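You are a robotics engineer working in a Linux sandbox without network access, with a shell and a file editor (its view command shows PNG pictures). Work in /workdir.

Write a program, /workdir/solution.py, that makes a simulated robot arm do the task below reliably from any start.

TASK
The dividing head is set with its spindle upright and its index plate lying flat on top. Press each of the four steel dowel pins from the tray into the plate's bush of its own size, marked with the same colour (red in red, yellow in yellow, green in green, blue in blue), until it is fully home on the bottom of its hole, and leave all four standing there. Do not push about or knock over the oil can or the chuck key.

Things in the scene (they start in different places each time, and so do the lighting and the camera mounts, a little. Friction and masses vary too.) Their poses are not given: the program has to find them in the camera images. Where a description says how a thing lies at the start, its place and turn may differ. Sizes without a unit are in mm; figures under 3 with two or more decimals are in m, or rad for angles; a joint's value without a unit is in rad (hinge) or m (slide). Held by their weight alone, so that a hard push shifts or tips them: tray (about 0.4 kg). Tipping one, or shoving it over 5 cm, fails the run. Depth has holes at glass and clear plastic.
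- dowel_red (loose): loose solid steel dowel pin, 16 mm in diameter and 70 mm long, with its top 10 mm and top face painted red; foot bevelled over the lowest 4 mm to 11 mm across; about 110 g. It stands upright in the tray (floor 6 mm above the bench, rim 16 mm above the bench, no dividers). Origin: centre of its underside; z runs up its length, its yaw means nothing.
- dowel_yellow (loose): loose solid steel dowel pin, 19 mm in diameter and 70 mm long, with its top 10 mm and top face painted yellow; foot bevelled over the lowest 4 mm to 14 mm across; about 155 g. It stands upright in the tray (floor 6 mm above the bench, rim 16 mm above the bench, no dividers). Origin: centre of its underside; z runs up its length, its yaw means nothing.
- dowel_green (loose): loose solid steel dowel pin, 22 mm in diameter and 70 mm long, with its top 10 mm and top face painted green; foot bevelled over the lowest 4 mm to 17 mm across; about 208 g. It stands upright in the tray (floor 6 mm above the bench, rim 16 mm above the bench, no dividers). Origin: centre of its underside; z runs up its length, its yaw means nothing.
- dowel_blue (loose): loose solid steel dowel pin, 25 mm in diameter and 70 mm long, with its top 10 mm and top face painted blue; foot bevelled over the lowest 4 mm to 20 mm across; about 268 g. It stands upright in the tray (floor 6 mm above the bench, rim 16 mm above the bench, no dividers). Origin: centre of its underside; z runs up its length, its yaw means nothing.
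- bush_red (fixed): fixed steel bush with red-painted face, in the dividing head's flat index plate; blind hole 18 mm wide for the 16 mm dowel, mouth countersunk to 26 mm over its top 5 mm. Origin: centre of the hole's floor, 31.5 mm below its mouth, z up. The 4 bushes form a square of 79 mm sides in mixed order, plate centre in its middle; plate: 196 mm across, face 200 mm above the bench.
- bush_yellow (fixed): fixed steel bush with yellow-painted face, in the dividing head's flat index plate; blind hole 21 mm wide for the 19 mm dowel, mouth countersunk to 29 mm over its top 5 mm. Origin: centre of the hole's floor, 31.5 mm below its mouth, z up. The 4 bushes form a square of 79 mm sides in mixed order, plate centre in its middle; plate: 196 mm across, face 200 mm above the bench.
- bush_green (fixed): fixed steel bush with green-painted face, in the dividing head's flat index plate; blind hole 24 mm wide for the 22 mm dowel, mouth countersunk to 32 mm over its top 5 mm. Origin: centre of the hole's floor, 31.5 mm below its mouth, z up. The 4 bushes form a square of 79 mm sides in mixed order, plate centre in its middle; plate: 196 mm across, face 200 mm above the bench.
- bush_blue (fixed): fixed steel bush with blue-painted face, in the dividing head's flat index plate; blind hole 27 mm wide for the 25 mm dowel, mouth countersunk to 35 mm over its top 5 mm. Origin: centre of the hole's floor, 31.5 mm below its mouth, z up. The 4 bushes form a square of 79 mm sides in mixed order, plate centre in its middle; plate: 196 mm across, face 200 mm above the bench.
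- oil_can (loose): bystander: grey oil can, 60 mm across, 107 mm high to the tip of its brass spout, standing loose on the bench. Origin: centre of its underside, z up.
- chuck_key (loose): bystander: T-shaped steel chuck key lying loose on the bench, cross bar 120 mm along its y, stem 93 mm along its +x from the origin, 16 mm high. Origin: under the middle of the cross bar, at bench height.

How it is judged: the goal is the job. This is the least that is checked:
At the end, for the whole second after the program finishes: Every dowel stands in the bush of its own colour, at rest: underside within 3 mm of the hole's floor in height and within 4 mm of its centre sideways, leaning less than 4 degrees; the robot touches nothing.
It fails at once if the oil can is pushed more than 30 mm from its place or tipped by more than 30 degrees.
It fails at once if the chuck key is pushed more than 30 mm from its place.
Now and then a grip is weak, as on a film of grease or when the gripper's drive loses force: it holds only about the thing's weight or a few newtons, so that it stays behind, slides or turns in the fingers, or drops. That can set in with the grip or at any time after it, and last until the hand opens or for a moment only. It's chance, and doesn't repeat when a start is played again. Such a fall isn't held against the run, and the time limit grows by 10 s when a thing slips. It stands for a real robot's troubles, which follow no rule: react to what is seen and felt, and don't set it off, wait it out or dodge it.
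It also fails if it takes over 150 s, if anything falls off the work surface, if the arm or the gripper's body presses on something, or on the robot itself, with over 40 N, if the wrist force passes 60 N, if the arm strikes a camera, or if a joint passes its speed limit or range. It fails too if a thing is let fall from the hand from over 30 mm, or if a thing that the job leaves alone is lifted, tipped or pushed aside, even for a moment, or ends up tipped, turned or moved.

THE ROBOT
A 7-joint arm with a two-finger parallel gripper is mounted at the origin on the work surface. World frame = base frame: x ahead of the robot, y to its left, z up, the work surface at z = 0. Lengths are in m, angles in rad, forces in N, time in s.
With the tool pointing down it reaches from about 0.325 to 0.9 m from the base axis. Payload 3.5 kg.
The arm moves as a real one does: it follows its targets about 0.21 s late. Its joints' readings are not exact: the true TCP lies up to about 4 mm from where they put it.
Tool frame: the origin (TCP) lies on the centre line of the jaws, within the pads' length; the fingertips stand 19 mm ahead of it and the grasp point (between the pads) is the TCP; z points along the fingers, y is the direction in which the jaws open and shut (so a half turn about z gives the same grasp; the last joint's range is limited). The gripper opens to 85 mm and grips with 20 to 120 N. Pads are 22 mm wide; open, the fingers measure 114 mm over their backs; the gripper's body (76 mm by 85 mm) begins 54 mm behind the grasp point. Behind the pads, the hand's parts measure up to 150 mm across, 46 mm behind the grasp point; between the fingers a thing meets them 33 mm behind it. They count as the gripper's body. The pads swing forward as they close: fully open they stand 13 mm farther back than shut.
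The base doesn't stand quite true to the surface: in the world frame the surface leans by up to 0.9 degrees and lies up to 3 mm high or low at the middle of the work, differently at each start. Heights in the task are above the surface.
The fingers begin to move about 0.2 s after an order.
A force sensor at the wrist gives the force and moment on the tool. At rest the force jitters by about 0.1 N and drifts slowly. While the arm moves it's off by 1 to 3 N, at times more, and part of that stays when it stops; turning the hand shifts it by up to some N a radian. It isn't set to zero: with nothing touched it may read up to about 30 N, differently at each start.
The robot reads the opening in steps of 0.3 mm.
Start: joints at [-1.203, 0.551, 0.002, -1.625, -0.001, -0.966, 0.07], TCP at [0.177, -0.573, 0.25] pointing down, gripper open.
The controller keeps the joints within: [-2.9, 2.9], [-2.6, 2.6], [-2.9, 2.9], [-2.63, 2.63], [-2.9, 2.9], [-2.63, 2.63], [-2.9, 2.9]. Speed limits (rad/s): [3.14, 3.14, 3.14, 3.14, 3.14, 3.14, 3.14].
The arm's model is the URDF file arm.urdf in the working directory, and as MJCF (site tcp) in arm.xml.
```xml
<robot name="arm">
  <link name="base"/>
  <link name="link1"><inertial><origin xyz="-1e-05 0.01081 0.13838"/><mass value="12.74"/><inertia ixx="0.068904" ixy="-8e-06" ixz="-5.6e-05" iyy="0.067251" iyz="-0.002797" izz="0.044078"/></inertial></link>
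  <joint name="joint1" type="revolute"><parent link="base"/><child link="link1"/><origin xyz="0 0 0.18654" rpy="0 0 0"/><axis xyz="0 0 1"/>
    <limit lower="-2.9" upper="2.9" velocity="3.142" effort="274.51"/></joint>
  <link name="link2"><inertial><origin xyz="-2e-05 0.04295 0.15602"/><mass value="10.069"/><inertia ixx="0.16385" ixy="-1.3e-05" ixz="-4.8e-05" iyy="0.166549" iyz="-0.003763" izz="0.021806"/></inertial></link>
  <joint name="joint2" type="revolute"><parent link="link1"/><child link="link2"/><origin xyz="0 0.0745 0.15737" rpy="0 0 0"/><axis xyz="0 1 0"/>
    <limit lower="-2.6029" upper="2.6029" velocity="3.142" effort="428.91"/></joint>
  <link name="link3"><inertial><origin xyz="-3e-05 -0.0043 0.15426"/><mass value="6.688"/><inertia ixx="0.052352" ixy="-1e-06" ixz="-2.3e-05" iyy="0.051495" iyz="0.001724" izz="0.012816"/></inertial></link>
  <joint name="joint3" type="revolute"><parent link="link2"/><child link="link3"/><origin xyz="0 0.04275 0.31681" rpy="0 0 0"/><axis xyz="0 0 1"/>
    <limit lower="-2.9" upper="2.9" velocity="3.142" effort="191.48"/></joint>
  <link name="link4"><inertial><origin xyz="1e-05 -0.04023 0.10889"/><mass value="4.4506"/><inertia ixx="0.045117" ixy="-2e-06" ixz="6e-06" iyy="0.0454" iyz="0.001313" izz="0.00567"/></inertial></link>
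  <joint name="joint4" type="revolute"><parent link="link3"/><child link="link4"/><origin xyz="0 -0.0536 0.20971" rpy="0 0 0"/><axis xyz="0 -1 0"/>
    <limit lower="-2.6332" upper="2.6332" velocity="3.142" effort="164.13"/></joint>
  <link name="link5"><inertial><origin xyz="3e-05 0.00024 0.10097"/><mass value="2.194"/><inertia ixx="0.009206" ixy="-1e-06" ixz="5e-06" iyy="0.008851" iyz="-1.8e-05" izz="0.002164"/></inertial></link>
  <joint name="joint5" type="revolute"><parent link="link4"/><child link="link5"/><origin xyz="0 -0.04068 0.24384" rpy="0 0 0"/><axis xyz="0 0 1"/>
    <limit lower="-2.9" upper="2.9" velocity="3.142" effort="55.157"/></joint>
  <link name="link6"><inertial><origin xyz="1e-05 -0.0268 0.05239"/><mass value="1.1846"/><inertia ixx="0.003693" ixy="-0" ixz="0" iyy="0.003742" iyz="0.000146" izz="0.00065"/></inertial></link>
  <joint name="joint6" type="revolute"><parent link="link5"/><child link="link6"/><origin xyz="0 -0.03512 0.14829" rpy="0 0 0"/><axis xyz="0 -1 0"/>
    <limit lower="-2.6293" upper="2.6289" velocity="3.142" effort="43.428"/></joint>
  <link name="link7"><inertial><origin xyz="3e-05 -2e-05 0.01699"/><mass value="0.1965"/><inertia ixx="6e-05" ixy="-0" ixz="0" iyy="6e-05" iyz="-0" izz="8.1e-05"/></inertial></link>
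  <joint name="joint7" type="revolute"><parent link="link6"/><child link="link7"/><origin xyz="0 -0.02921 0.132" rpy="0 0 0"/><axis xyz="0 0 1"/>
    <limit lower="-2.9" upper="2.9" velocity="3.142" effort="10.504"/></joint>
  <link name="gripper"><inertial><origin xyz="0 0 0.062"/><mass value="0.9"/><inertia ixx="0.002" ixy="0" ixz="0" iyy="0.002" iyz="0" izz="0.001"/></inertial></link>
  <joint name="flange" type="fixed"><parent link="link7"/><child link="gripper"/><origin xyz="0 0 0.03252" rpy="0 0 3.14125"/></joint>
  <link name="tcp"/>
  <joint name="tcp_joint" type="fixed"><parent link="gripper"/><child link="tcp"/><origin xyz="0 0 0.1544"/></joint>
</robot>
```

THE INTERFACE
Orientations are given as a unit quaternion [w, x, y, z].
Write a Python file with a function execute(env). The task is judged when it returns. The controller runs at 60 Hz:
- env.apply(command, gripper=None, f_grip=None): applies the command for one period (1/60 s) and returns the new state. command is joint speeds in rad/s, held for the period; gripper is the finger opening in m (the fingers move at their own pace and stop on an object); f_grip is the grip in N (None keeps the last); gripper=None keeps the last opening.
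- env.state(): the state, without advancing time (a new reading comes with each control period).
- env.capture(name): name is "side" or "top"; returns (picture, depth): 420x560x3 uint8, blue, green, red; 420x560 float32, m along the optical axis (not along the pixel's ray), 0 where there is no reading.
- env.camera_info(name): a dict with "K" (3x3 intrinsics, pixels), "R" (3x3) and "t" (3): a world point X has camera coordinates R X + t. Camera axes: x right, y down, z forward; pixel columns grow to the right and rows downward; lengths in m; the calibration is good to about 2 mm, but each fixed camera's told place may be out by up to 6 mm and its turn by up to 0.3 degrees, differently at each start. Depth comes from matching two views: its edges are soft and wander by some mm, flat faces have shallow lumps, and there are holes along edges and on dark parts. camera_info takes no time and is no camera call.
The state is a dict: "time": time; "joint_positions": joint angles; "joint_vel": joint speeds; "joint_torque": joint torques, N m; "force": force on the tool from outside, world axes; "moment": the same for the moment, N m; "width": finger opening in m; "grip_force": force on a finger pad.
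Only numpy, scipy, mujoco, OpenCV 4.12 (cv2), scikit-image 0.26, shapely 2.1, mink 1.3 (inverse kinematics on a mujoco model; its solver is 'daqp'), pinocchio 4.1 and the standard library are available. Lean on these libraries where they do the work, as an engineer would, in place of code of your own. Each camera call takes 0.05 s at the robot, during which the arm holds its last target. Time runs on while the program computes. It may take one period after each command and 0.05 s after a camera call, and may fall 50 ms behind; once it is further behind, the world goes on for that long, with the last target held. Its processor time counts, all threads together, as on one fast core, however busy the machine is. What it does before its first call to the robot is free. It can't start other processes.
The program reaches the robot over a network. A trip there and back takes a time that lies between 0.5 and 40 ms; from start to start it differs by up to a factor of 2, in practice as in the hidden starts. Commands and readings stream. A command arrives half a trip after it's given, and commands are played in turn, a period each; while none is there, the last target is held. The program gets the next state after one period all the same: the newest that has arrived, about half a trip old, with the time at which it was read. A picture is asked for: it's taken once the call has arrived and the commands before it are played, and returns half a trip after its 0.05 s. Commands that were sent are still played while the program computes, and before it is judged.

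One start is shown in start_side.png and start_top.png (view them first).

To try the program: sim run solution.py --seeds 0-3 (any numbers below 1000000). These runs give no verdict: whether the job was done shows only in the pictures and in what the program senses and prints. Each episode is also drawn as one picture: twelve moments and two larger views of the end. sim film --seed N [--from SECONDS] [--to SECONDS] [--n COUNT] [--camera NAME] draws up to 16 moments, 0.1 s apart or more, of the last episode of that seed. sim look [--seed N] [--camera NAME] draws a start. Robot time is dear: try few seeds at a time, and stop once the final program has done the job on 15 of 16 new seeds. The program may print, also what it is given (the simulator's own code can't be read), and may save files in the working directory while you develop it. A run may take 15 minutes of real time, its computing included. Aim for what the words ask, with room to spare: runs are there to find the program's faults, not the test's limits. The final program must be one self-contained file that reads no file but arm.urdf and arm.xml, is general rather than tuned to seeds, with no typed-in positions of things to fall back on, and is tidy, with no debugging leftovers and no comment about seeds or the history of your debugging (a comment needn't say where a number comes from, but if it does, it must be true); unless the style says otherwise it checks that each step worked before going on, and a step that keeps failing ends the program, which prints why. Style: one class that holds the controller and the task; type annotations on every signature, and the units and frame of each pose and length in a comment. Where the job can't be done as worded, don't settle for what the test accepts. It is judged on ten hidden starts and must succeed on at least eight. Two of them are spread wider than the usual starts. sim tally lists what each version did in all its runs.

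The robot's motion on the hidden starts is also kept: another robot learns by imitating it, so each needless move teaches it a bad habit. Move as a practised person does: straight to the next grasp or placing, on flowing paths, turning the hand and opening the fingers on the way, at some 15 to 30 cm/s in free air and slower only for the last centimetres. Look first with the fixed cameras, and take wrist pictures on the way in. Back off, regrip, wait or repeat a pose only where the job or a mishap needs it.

```bash
cd /workdir; ls -la; cat arm.xml; sim --help; nproc
```

View /workdir/start_side.png

View /workdir/start_top.png

```text
total 656
drwxr-xr-x  3 agent agent   4096 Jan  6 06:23 .
drwxr-xr-x 23 root  root    4096 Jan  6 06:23 ..
-rw-r--r--  1 agent agent   3490 Jan  1  1970 arm.urdf
-rw-r--r--  1 agent agent   2423 Jan  1  1970 arm.xml
drwxr-xr-x  2 agent agent   4096 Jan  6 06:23 pics
-rw-r--r--  1 agent agent 353598 Jan  1  1970 start_side.png
-rw-r--r--  1 agent agent 291033 Jan  1  1970 start_top.png
<mujoco model="arm">
  <compiler angle="radian" eulerseq="XYZ"/>
  <worldbody>
    <body name="link1" pos="0 0 0.18654" euler="0 0 0">
      <joint name="joint1" axis="0 0 1" range="-2.9 2.9" armature="5.45"/>
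      <inertial pos="-1e-05 0.01081 0.13838" mass="12.74" fullinertia="0.068904 0.067251 0.044078 -8e-06 -5.6e-05 -0.002797"/>
      <body name="link2" pos="0 0.0745 0.15737" euler="0 0 0">
        <joint name="joint2" axis="0 1 0" range="-2.6029 2.6029" armature="14.2"/>
        <inertial pos="-2e-05 0.04295 0.15602" mass="10.069" fullinertia="0.16385 0.166549 0.021806 -1.3e-05 -4.8e-05 -0.003763"/>
        <body name="link3" pos="0 0.04275 0.31681" euler="0 0 0">
          <joint name="joint3" axis="0 0 1" range="-2.9 2.9" armature="2.94"/>
          <inertial pos="-3e-05 -0.0043 0.15426" mass="6.688" fullinertia="0.052352 0.051495 0.012816 -1e-06 -2.3e-05 0.001724"/>
          <body name="link4" pos="0 -0.0536 0.20971" euler="0 0 0">
            <joint name="joint4" axis="0 -1 0" range="-2.6332 2.6332" armature="2.82"/>
            <inertial pos="1e-05 -0.04023 0.10889" mass="4.4506" fullinertia="0.045117 0.0454 0.00567 -2e-06 6e-06 0.001313"/>
            <body name="link5" pos="0 -0.04068 0.24384" euler="0 0 0">
              <joint name="joint5" axis="0 0 1" range="-2.9 2.9" armature="0.513"/>
              <inertial pos="3e-05 0.00024 0.10097" mass="2.194" fullinertia="0.009206 0.008851 0.002164 -1e-06 5e-06 -1.8e-05"/>
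              <body name="link6" pos="0 -0.03512 0.14829" euler="0 0 0">
                <joint name="joint6" axis="0 -1 0" range="-2.6293 2.6289" armature="0.218"/>
                <inertial pos="1e-05 -0.0268 0.05239" mass="1.1846" fullinertia="0.003693 0.003742 0.00065 -0 0 0.000146"/>
                <body name="link7" pos="0 -0.02921 0.132" euler="0 0 0">
                  <joint name="joint7" axis="0 0 1" range="-2.9 2.9" armature="0.0408"/>
                  <inertial pos="3e-05 -2e-05 0.01699" mass="0.1965" fullinertia="6e-05 6e-05 8.1e-05 -0 0 -0"/>
                  <body name="gripper" pos="0 0 0.03252" euler="0 0 3.14125">
                    <inertial pos="0 0 0.062" mass="0.9" diaginertia="0.002 0.002 0.001"/>
                    <site name="tcp" pos="0 0 0.1544"/>
                  </body>
                </body>
              </body>
            </body>
          </body>
        </body>
      </body>
    </body>
  </worldbody>
</mujoco>usage: sim [-h] {run,look,film,tally} ...

positional arguments:
  {run,look,film,tally}

options:
  -h, --help            show this help message and exit
4
```

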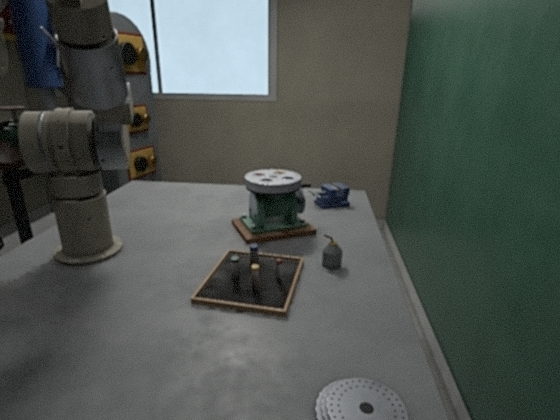

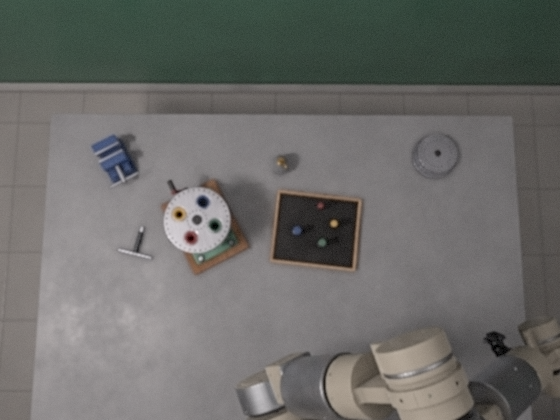

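```bash
cd /workdir; sim run --help; sim look --help; sim film --help; sim tally; ls pics; mkdir -p data
cat > grab.py <<'E'
import numpy as np, pickle, time, os
def execute(env):
    d={'s':env.state()}
    for n in ('top','side'):
        d[n]=[env.capture(n) for _ in range(4)]
        d[n+'_i']=env.camera_info(n)
    print(env.state()); print(d['top_i'],d['side_i'])
    k=int(abs(d['top_i']['t'][0])*1e6)%100000
    pickle.dump(d,open(f'data/g{k}.pkl','wb')); print(k)
E
sim run grab.py --seeds 0-5; ls data pics
```

```text
usage: sim run [-h] [--seeds SEEDS] [--film] program

positional arguments:
  program

options:
  -h, --help     show this help message and exit
  --seeds SEEDS
  --film
usage: sim look [-h] [--seed SEED] [--camera CAMERA]

options:
  -h, --help       show this help message and exit
  --seed SEED
  --camera CAMERA
usage: sim film [-h] [--seed SEED] [--from START] [--to STOP] [--n N]
                [--camera CAMERA]

options:
  -h, --help       show this help message and exit
  --seed SEED
  --from START
  --to STOP
  --n N
  --camera CAMERA
no runs yet
seed 0: ran (1.91 s)
  peaks (forces smoothed over 0.04 s; joint_speed as a share of its limit): {'wrist_N': 0.16, 'joint_speed': 0.0}
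  printed:
    {'time': 0.6, 'joint_positions': array([-1.20303152e+00,  5.51404826e-01,  3.31105386e-03, -1.63005927e+00,
            1.10686538e-04, -9.65548987e-01,  7.03013786e-02]), 'joint_vel': array([ 0.00221352, -0.00143883,  0.00027021,  0.0012115 , -0.0018257 ,
            0.00121191,  0.00060946]), 'joint_torque': array([-5.95507491e-01, -6.93170284e+01, -5.72250784e+00,  1.71894784e+01,
           -1.22513021e+00, -2.81262103e-02, -1.85323606e-02]), 'force': array([ 2.78268658,  4.99984504, -9.09157605]), 'moment': array([ 0.15068293, -0.0111634 ,  0.03960177]), 'grip_force': 0.0, 'width': 0.085425}
    {'K': array([[501.02251329,   0.        , 266.71814793],
           [  0.        , 501.02251329, 207.0274828 ],
           [  0.        ,   0.        ,   1.        ]]), 'R': array([[-0.00731834, -0.99994528, -0.00747503],
           [-0.98817908,  0.00837653, -0.15307494],
           [ 0.15312918,  0.00626641, -0.98818631]]), 't': array([0.0553087 , 0.61403494, 1.56961272])} {'K': array([[375.32121066,   0.        , 277.32698754],
           [  0.        , 375.32121066, 214.22922595],
           [  0.        ,   0.        ,   1.        ]]), 'R': array([[ 0.99632947,  0.08504322,  0.00975913],
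           [ 0.03873491, -0.34623619, -0.93734738],
           [-0.07633608,  0.93428483, -0.34825946]]), 't': array([-0.60879008,  0.11095133,  1.18173698])}
    55308
seed 1: ran (2.02 s)
  peaks (forces smoothed over 0.04 s; joint_speed as a share of its limit): {'wrist_N': 0.18, 'joint_speed': 0.0}
  printed:
    {'time': 0.7, 'joint_positions': array([-1.20326146e+00,  5.51400957e-01,  3.22548029e-03, -1.63003127e+00,
            4.92244945e-05, -9.65591409e-01,  7.03071104e-02]), 'joint_vel': array([-0.00082307, -0.00058636, -0.00021891, -0.00092058,  0.00226019,
            0.00059584,  0.00026257]), 'joint_torque': array([ 7.13588596e-01, -6.95879630e+01, -5.40593326e+00,  1.71227691e+01,
           -1.17288637e+00, -7.54228869e-02, -7.97415872e-03]), 'force': array([ 0.83482569, -4.94084585, -2.39985969]), 'moment': array([ 0.00721664, -0.0102895 ,  0.0147916 ]), 'grip_force': 0.0, 'width': 0.085425}
    {'K': array([[501.02251329,   0.        , 266.71814793],
           [  0.        , 501.02251329, 207.0274828 ],
           [  0.        ,   0.        ,   1.        ]]), 'R': array([[-0.01999812, -0.99979199, -0.00400579],
           [-0.98888886,  0.02037003, -0.14725447],
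           [ 0.14730543,  0.00101647, -0.98909053]]), 't': array([0.08006031, 0.60956886, 1.59403659])} {'K': array([[375.32121066,   0.        , 277.32698754],
           [  0.        , 375.32121066, 214.22922595],
           [  0.        ,   0.        ,   1.        ]]), 'R': array([[ 0.99660431,  0.07267662, -0.03870341],
           [-0.00892884, -0.37188529, -0.92823575],
           [-0.08185427,  0.92542933, -0.36997357]]), 't': array([-0.60300176,  0.13915923,  1.17815493])}
    80060
seed 2: ran (2.0 s)
  peaks (forces smoothed over 0.04 s; joint_speed as a share of its limit): {'wrist_N': 0.15, 'joint_speed': 0.0}
  printed:
    {'time': 0.6833, 'joint_positions': array([-1.20297175e+00,  5.51392840e-01,  3.33206384e-03, -1.63005667e+00,
            1.12758732e-04, -9.65625390e-01,  7.02984635e-02]), 'joint_vel': array([-0.00095294,  0.00049133, -0.00235436,  0.00087473, -0.00044272,
           -0.00103878,  0.00104399]), 'joint_torque': array([-8.77969147e-01, -6.92428377e+01, -5.78900036e+00,  1.72008101e+01,
           -1.24249607e+00, -5.10945672e-02, -3.07803360e-03]), 'force': array([ 0.20070112, -1.81805845, -7.74108255]), 'moment': array([ 0.04400236, -0.13183448,  0.0266177 ]), 'grip_force': 0.0, 'width': 0.085425}
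    {'K': array([[501.02251329,   0.        , 266.71814793],
           [  0.        , 501.02251329, 207.0274828 ],
           [  0.        ,   0.        ,   1.        ]]), 'R': array([[ 0.01442998, -0.99984179,  0.01040092],
           [-0.98701628, -0.01590753, -0.15983058],
           [ 0.15997074, -0.00795952, -0.98708967]]), 't': array([0.04172922, 0.61893654, 1.59016193])} {'K': array([[375.32121066,   0.        , 277.32698754],
           [  0.        , 375.32121066, 214.22922595],
           [  0.        ,   0.        ,   1.        ]]), 'R': array([[ 0.99685283,  0.07752553,  0.0165595 ],
           [ 0.04500448, -0.38147056, -0.92328479],
           [-0.06526118,  0.92112431, -0.38375901]]), 't': array([-0.61639844,  0.09898903,  1.17529636])}
    41729
seed 3: ran (1.87 s)
  peaks (forces smoothed over 0.04 s; joint_speed as a share of its limit): {'wrist_N': 0.14, 'joint_speed': 0.0}
  printed:
    {'time': 0.5667, 'joint_positions': array([-1.20293231e+00,  5.51407213e-01,  3.39829394e-03, -1.63000832e+00,
            1.35590918e-04, -9.65573300e-01,  7.02987306e-02]), 'joint_vel': array([-0.00254785,  0.00150277,  0.00168898,  0.0006276 , -0.0015732 ,
            0.0006919 ,  0.00046161]), 'joint_torque': array([-1.35515071e+00, -6.99000805e+01, -6.07939516e+00,  1.70464747e+01,
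           -1.28027124e+00, -9.28708009e-02, -2.71655531e-03]), 'force': array([ 2.53688372, -0.05331505,  0.55606488]), 'moment': array([-0.01217717, -0.03670834,  0.03152055]), 'grip_force': 0.0, 'width': 0.085425}
    {'K': array([[501.02251329,   0.        , 266.71814793],
           [  0.        , 501.02251329, 207.0274828 ],
           [  0.        ,   0.        ,   1.        ]]), 'R': array([[ 0.02330822, -0.9996998 , -0.0075529 ],
           [-0.98858604, -0.02192298, -0.14905378],
           [ 0.14884345,  0.01094087, -0.98880024]]), 't': array([0.06202285, 0.59387861, 1.59314407])} {'K': array([[375.32121066,   0.        , 277.32698754],
           [  0.        , 375.32121066, 214.22922595],
           [  0.        ,   0.        ,   1.        ]]), 'R': array([[ 0.9964396 ,  0.08074319,  0.02426254],
           [ 0.05139055, -0.35354367, -0.93400529],
           [-0.0668367 ,  0.93192672, -0.35643435]]), 't': array([-0.59460974,  0.10480984,  1.15135323])}
    62022
seed 4: ran (1.89 s)
  peaks (forces smoothed over 0.04 s; joint_speed as a share of its limit): {'wrist_N': 0.33, 'joint_speed': 0.0}
  printed:
    {'time': 0.5833, 'joint_positions': array([-1.20323440e+00,  5.60270269e-01,  3.26116655e-03, -1.63000228e+00,
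            5.41141200e-05, -9.65481284e-01,  7.03009125e-02]), 'joint_vel': array([ 2.58351167e-03,  8.80344474e-04,  1.34253456e-03,  2.03739183e-03,
            6.80955077e-05, -1.76094205e-03,  2.38625859e-03]), 'joint_torque': array([ 6.01514050e-01, -6.63307080e+01, -5.46957432e+00,  1.70367649e+01,
           -1.17267681e+00, -7.74920465e-02,  6.24544054e-03]), 'force': array([-6.02426151, -0.43655757, -2.03928629]), 'moment': array([-0.02207385,  0.16532277,  0.05501006]), 'grip_force': 0.0, 'width': 0.085425}
    {'K': array([[501.02251329,   0.        , 266.71814793],
           [  0.        , 501.02251329, 207.0274828 ],
           [  0.        ,   0.        ,   1.        ]]), 'R': array([[ 0.0118146 , -0.9999055 , -0.00702955],
           [-0.9882769 , -0.01060648, -0.15230323],
           [ 0.15221428,  0.00874655, -0.98830881]]), 't': array([0.0633956 , 0.61570191, 1.59687341])} {'K': array([[375.32121066,   0.        , 277.32698754],
           [  0.        , 375.32121066, 214.22922595],
           [  0.        ,   0.        ,   1.        ]]), 'R': array([[ 0.99240431,  0.12279066, -0.00749194],
           [ 0.03842547, -0.36725953, -0.92932444],
           [-0.11686385,  0.92197771, -0.36918823]]), 't': array([-0.57750801,  0.11962745,  1.2317828 ])}
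    63395
seed 5: ran (2.02 s)
  peaks (forces smoothed over 0.04 s; joint_speed as a share of its limit): {'wrist_N': 0.15, 'joint_speed': 0.0}
  printed:
    {'time': 0.7, 'joint_positions': array([-1.20300395e+00,  5.51394116e-01,  3.33752264e-03, -1.63008657e+00,
            1.19938357e-04, -9.65638265e-01,  7.03049489e-02]), 'joint_vel': array([-0.00078993,  0.00080308,  0.00100246, -0.00178337,  0.00074841,
           -0.00066154,  0.00028738]), 'joint_torque': array([-5.09429729e-01, -6.90492019e+01, -5.70241076e+00,  1.72485699e+01,
           -1.23852619e+00, -2.75339106e-02, -1.56692718e-03]), 'force': array([ 1.12353288, -6.31809682, -1.20651759]), 'moment': array([-0.43303541, -0.05762084, -0.1982986 ]), 'grip_force': 0.0, 'width': 0.085425}
    {'K': array([[501.02251329,   0.        , 266.71814793],
           [  0.        , 501.02251329, 207.0274828 ],
           [  0.        ,   0.        ,   1.        ]]), 'R': array([[-0.01609267, -0.99986996, -0.00104531],
           [-0.98855534,  0.01606738, -0.15000058],
           [ 0.14999787, -0.00138056, -0.98868536]]), 't': array([0.06265616, 0.602444  , 1.58169428])} {'K': array([[375.32121066,   0.        , 277.32698754],
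           [  0.        , 375.32121066, 214.22922595],
           [  0.        ,   0.        ,   1.        ]]), 'R': array([[ 0.9973006 ,  0.06978047, -0.02285157],
           [ 0.00250579, -0.34337794, -0.93919397],
           [-0.07338412,  0.93660145, -0.34262588]]), 't': array([-0.59091169,  0.15371055,  1.17387904])}
    62656
6 run
data:
g41729.pkl
g55308.pkl
g62022.pkl
g62656.pkl
g63395.pkl
g80060.pkl

pics:
```

```bash
cd /workdir; cat > v1.py <<'E'
import pickle,glob,cv2,numpy as np
fs=sorted(glob.glob('data/g*.pkl'))
rows=[]
for f in fs:
    d=pickle.load(open(f,'rb'))
    im=np.mean([a[0] for a in d['top']],0).astype(np.uint8)
    rows.append(cv2.resize(im[100:330,100:460],None,fx=2,fy=2,interpolation=cv2.INTER_CUBIC))
cv2.imwrite('pics/a.png',np.vstack([np.hstack(rows[i:i+2]) for i in (0,2,4)]))
d=pickle.load(open('data/g55308.pkl','rb'))
def H(d,n,k=0):
    I=d[n+'_i'];z=d[n][k][1];v,u=np.mgrid[:420,:560]
    K=I['K'];P=np.stack([(u-K[0,2])/K[0,0]*z,(v-K[1,2])/K[1,1]*z,z],-1)
    X=(P-I['t'])@I['R'];X[z==0]=np.nan;return X
out=[]
for n,sl in (('top',np.s_[160:290,150:380]),('side',np.s_[160:320,150:380])):
    X=H(d,n);h=X[...,2]
    c=cv2.applyColorMap(np.clip(np.nan_to_num(h+.02)/.24*255,0,255).astype(np.uint8),cv2.COLORMAP_TURBO);c[np.isnan(h)]=0
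    out.append(cv2.resize(np.hstack([d[n][0][0][sl],c[sl]]),None,fx=4,fy=4,interpolation=cv2.INTER_NEAREST))
    a=d[n][0][1];b=d[n][1][1];m=(a>0)&(b>0);print(n,np.std((a-b)[m]),np.median(abs(a-b)[m]),np.std(d[n][0][0].astype(float)-d[n][1][0]))
cv2.imwrite('pics/b.png',np.vstack(out))
E
python v1.py
```

View /workdir/pics/a.png

View /workdir/pics/b.png

```text
top 0.010294285 0.005227685 2.783863854212342
side 0.013580522 0.004876375 4.572156296006435
```

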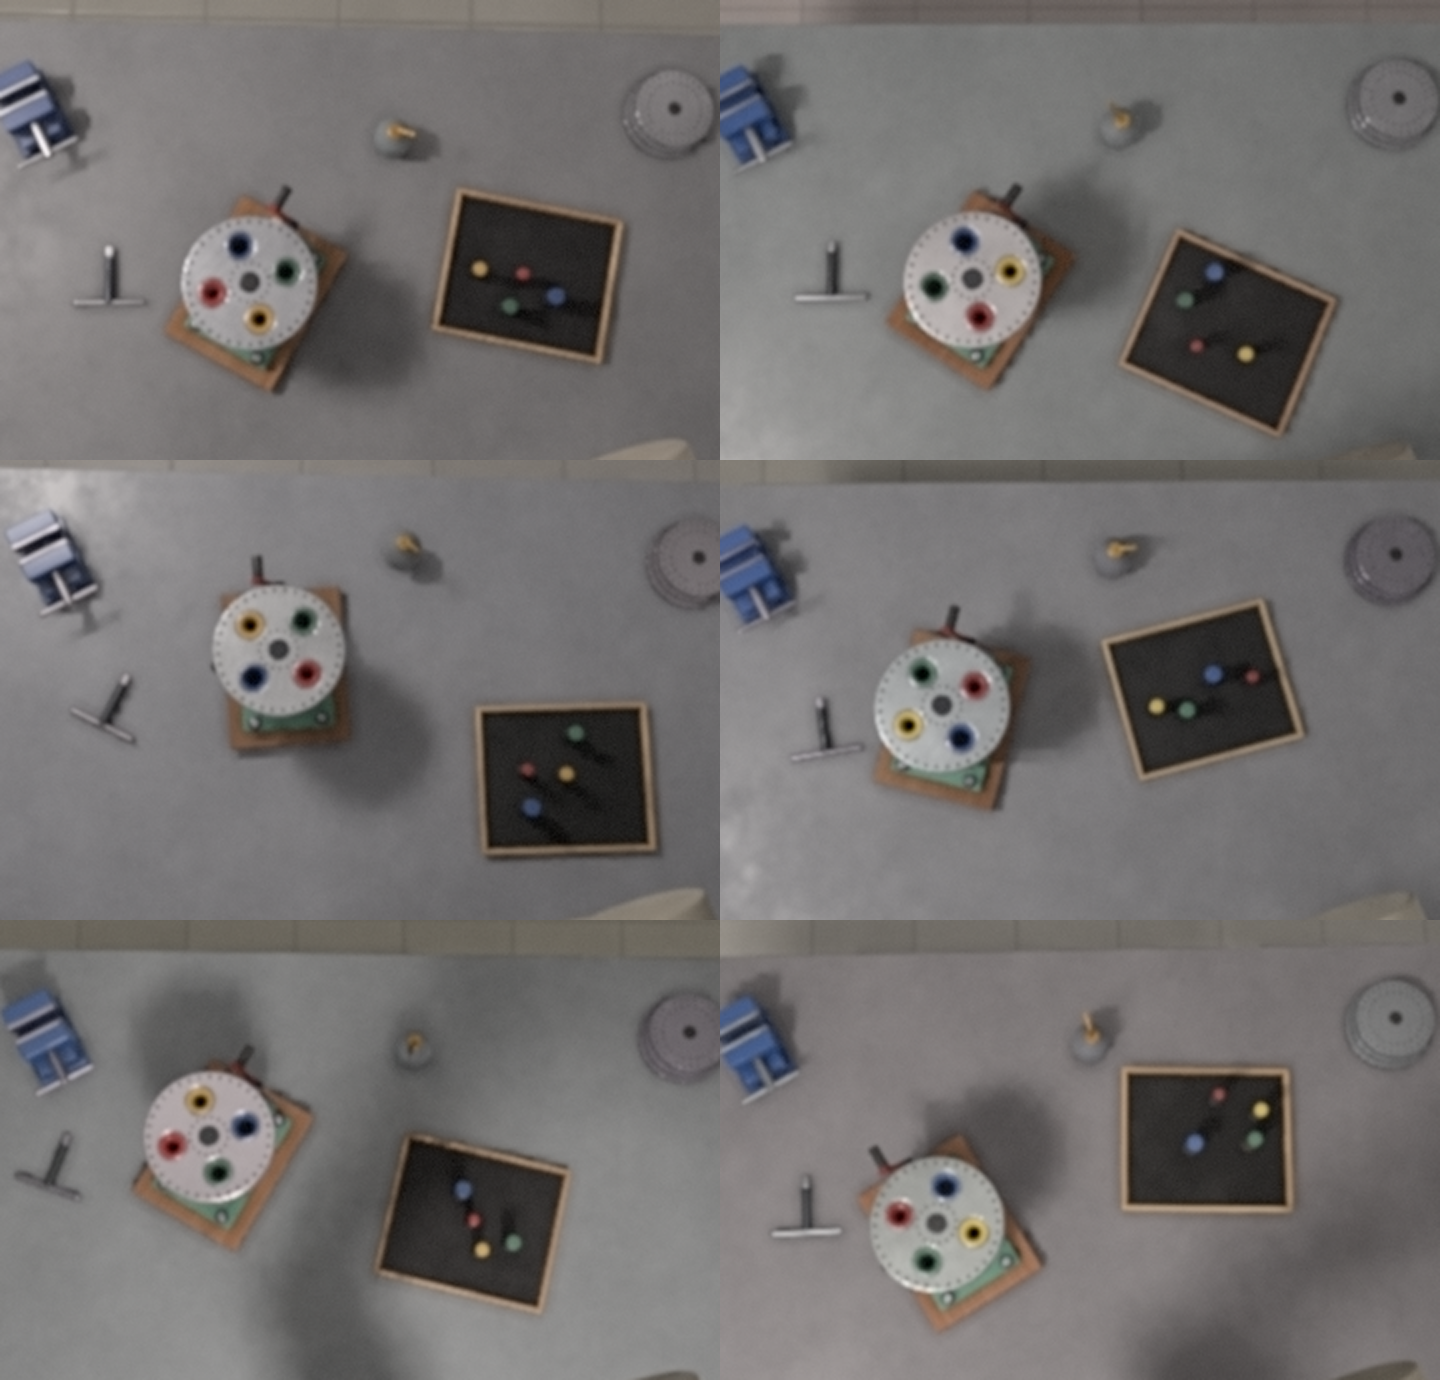

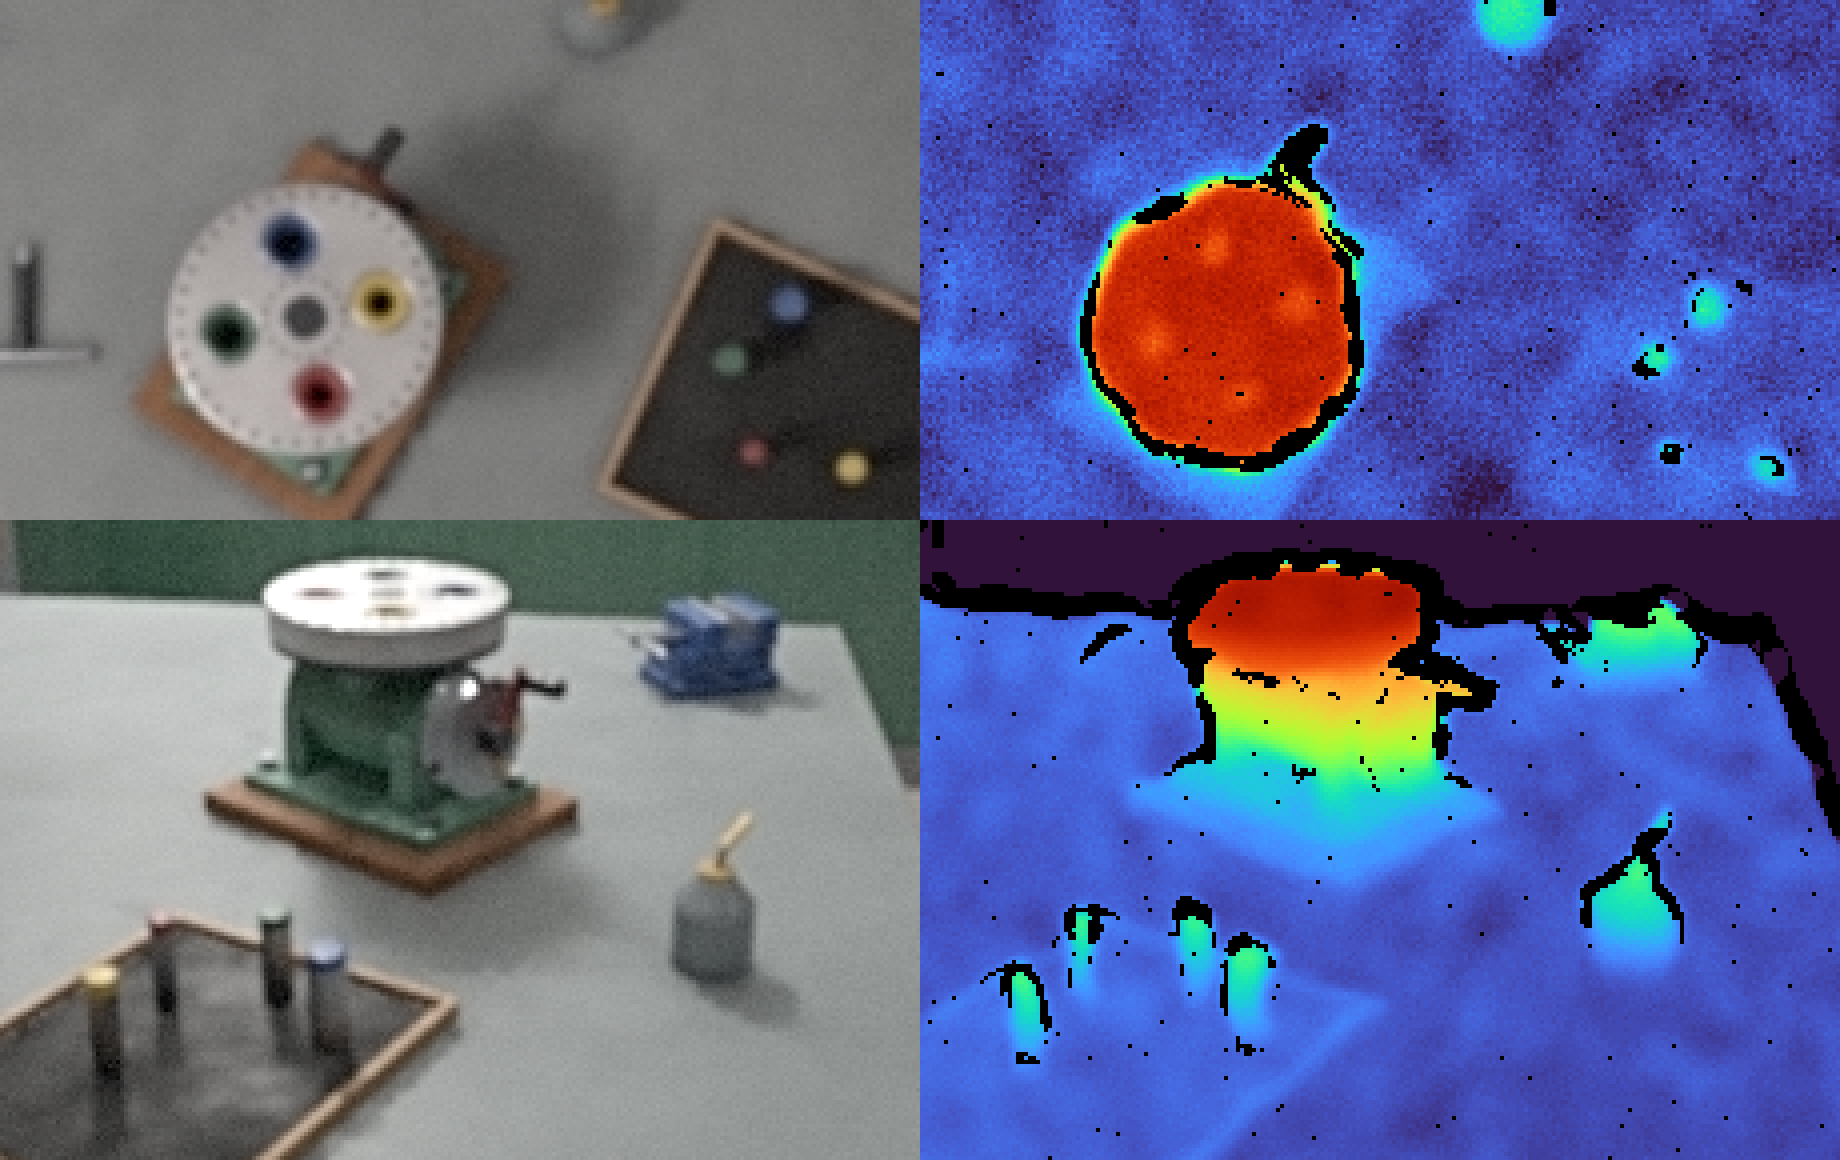

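```bash
cd /workdir; cat > v2.py <<'E'
import pickle,glob,cv2,numpy as np
np.set_printoptions(precision=4,suppress=True,linewidth=150)
fs=sorted(glob.glob('data/g*.pkl'))
def cloud(I,z):
    v,u=np.mgrid[:420,:560];K=I['K'];P=np.stack([(u-K[0,2])/K[0,0]*z,(v-K[1,2])/K[1,1]*z,z],-1)
    X=(P-I['t'])@I['R'];X[z==0]=np.nan;return X
rows=[]
for f in fs:
    d=pickle.load(open(f,'rb'))
    for n in ('top','side'):
        I=d[n+'_i']
        o=[]
        for k in (0,1):
            X=cloud(I,d[n][k][1]).reshape(-1,3)
            m=(X[:,0]>.25)&(X[:,0]<.85)&(abs(X[:,1])<.6)&(abs(X[:,2])<.03)
            P=X[m];A=np.c_[P[:,0]-.55,P[:,1],np.ones(len(P))]
            w=np.ones(len(P),bool)
            for _ in range(4):
                c=np.linalg.lstsq(A[w],P[w,2],rcond=None)[0];r=P[:,2]-A@c;w=abs(r)<2*r[w].std()+.002
            m=(X[:,0]>.3)&(X[:,0]<.85)&(abs(X[:,1])<.6)&(abs(X[:,2]-.2)<.02)
            o+= [c,round(r[w].std(),4),np.median(X[m],0)]
        print(f[5:11],n,-I['R'].T@I['t'],*o)
    im=np.mean([a[0] for a in d['side']],0).astype(np.uint8)
    rows.append(cv2.resize(im[130:350,150:400],None,fx=2.5,fy=2.5,interpolation=cv2.INTER_CUBIC))
cv2.imwrite('pics/a.png',np.vstack([np.hstack(rows[i:i+3]) for i in (0,3)]))
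E
python v2.py
```

View /workdir/pics/a.png

```text
g41729 top [0.3559 0.0642 1.6681] [0.0061 0.0092 0.0121] 0.0053 [0.4872 0.1757 0.2086] [0.0053 0.0085 0.0118] 0.0053 [0.4895 0.1777 0.2098]
g41729 side [ 0.6867 -0.997   0.5526] [ 0.0064  0.0129 -0.0042] 0.0031 [0.4966 0.1352 0.1974] [ 0.0057  0.0125 -0.0044] 0.0031 [0.4949 0.1377 0.1956]
g55308 top [0.3668 0.0403 1.6455] [-0.0022  0.0102 -0.0013] 0.0053 [0.4936 0.1676 0.1962] [-0.0034  0.0102 -0.0016] 0.0053 [0.4921 0.1681 0.1975]
g55308 side [ 0.6925 -1.0139  0.5215] [-0.0085  0.0121  0.0041] 0.0028 [0.5019 0.1084 0.2014] [-0.0084  0.0132  0.0046] 0.0028 [0.5027 0.1085 0.2   ]
g62022 top [0.3485 0.0576 1.6643] [ 0.014  -0.0001  0.0031] 0.0056 [0.6003 0.1569 0.201 ] [ 0.0138 -0.0005  0.0026] 0.0056 [0.6013 0.1553 0.2011]
g62022 side [ 0.6641 -0.9879  0.5227] [ 0.0123 -0.002  -0.0117] 0.0032 [0.6129 0.1317 0.1887] [ 0.0117 -0.0015 -0.0116] 0.0033 [0.6121 0.1342 0.1894]
g62656 top [0.3593 0.0552 1.6542] [0.0008 0.0124 0.0036] 0.0055 [0.5315 0.2169 0.2038] [0.0016 0.013  0.0037] 0.0055 [0.5319 0.2183 0.2043]
g62656 side [ 0.6751 -1.0054  0.5331] [0.0002 0.0161 0.0059] 0.0027 [0.5434 0.1517 0.2026] [0.0005 0.0161 0.0057] 0.0027 [0.5436 0.1522 0.2022]
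g63395 top [0.3647 0.056  1.6724] [-0.0099 -0.0035 -0.004 ] 0.0056 [0.5815 0.255  0.1915] [-0.0113 -0.0029 -0.0036] 0.0056 [0.5849 0.2568 0.1911]
g63395 side [ 0.7125 -1.0208  0.5616] [-0.0116  0.0014  0.0008] 0.0026 [0.595  0.2152 0.1972] [-0.0116  0.001   0.0005] 0.0026 [0.592  0.2094 0.1979]
g80060 top [0.3696 0.066  1.6667] [-0.0138  0.0042 -0.0057] 0.0055 [0.4603 0.2444 0.1939] [-0.0146  0.0039 -0.0058] 0.0055 [0.4586 0.2431 0.1942]
g80060 side [ 0.6986 -0.9947  0.5417] [-0.0147 -0.0004 -0.0044] 0.0029 [0.4756 0.1855 0.1933] [-0.0144 -0.0005 -0.0047] 0.0028 [0.4735 0.1904 0.1939]
```

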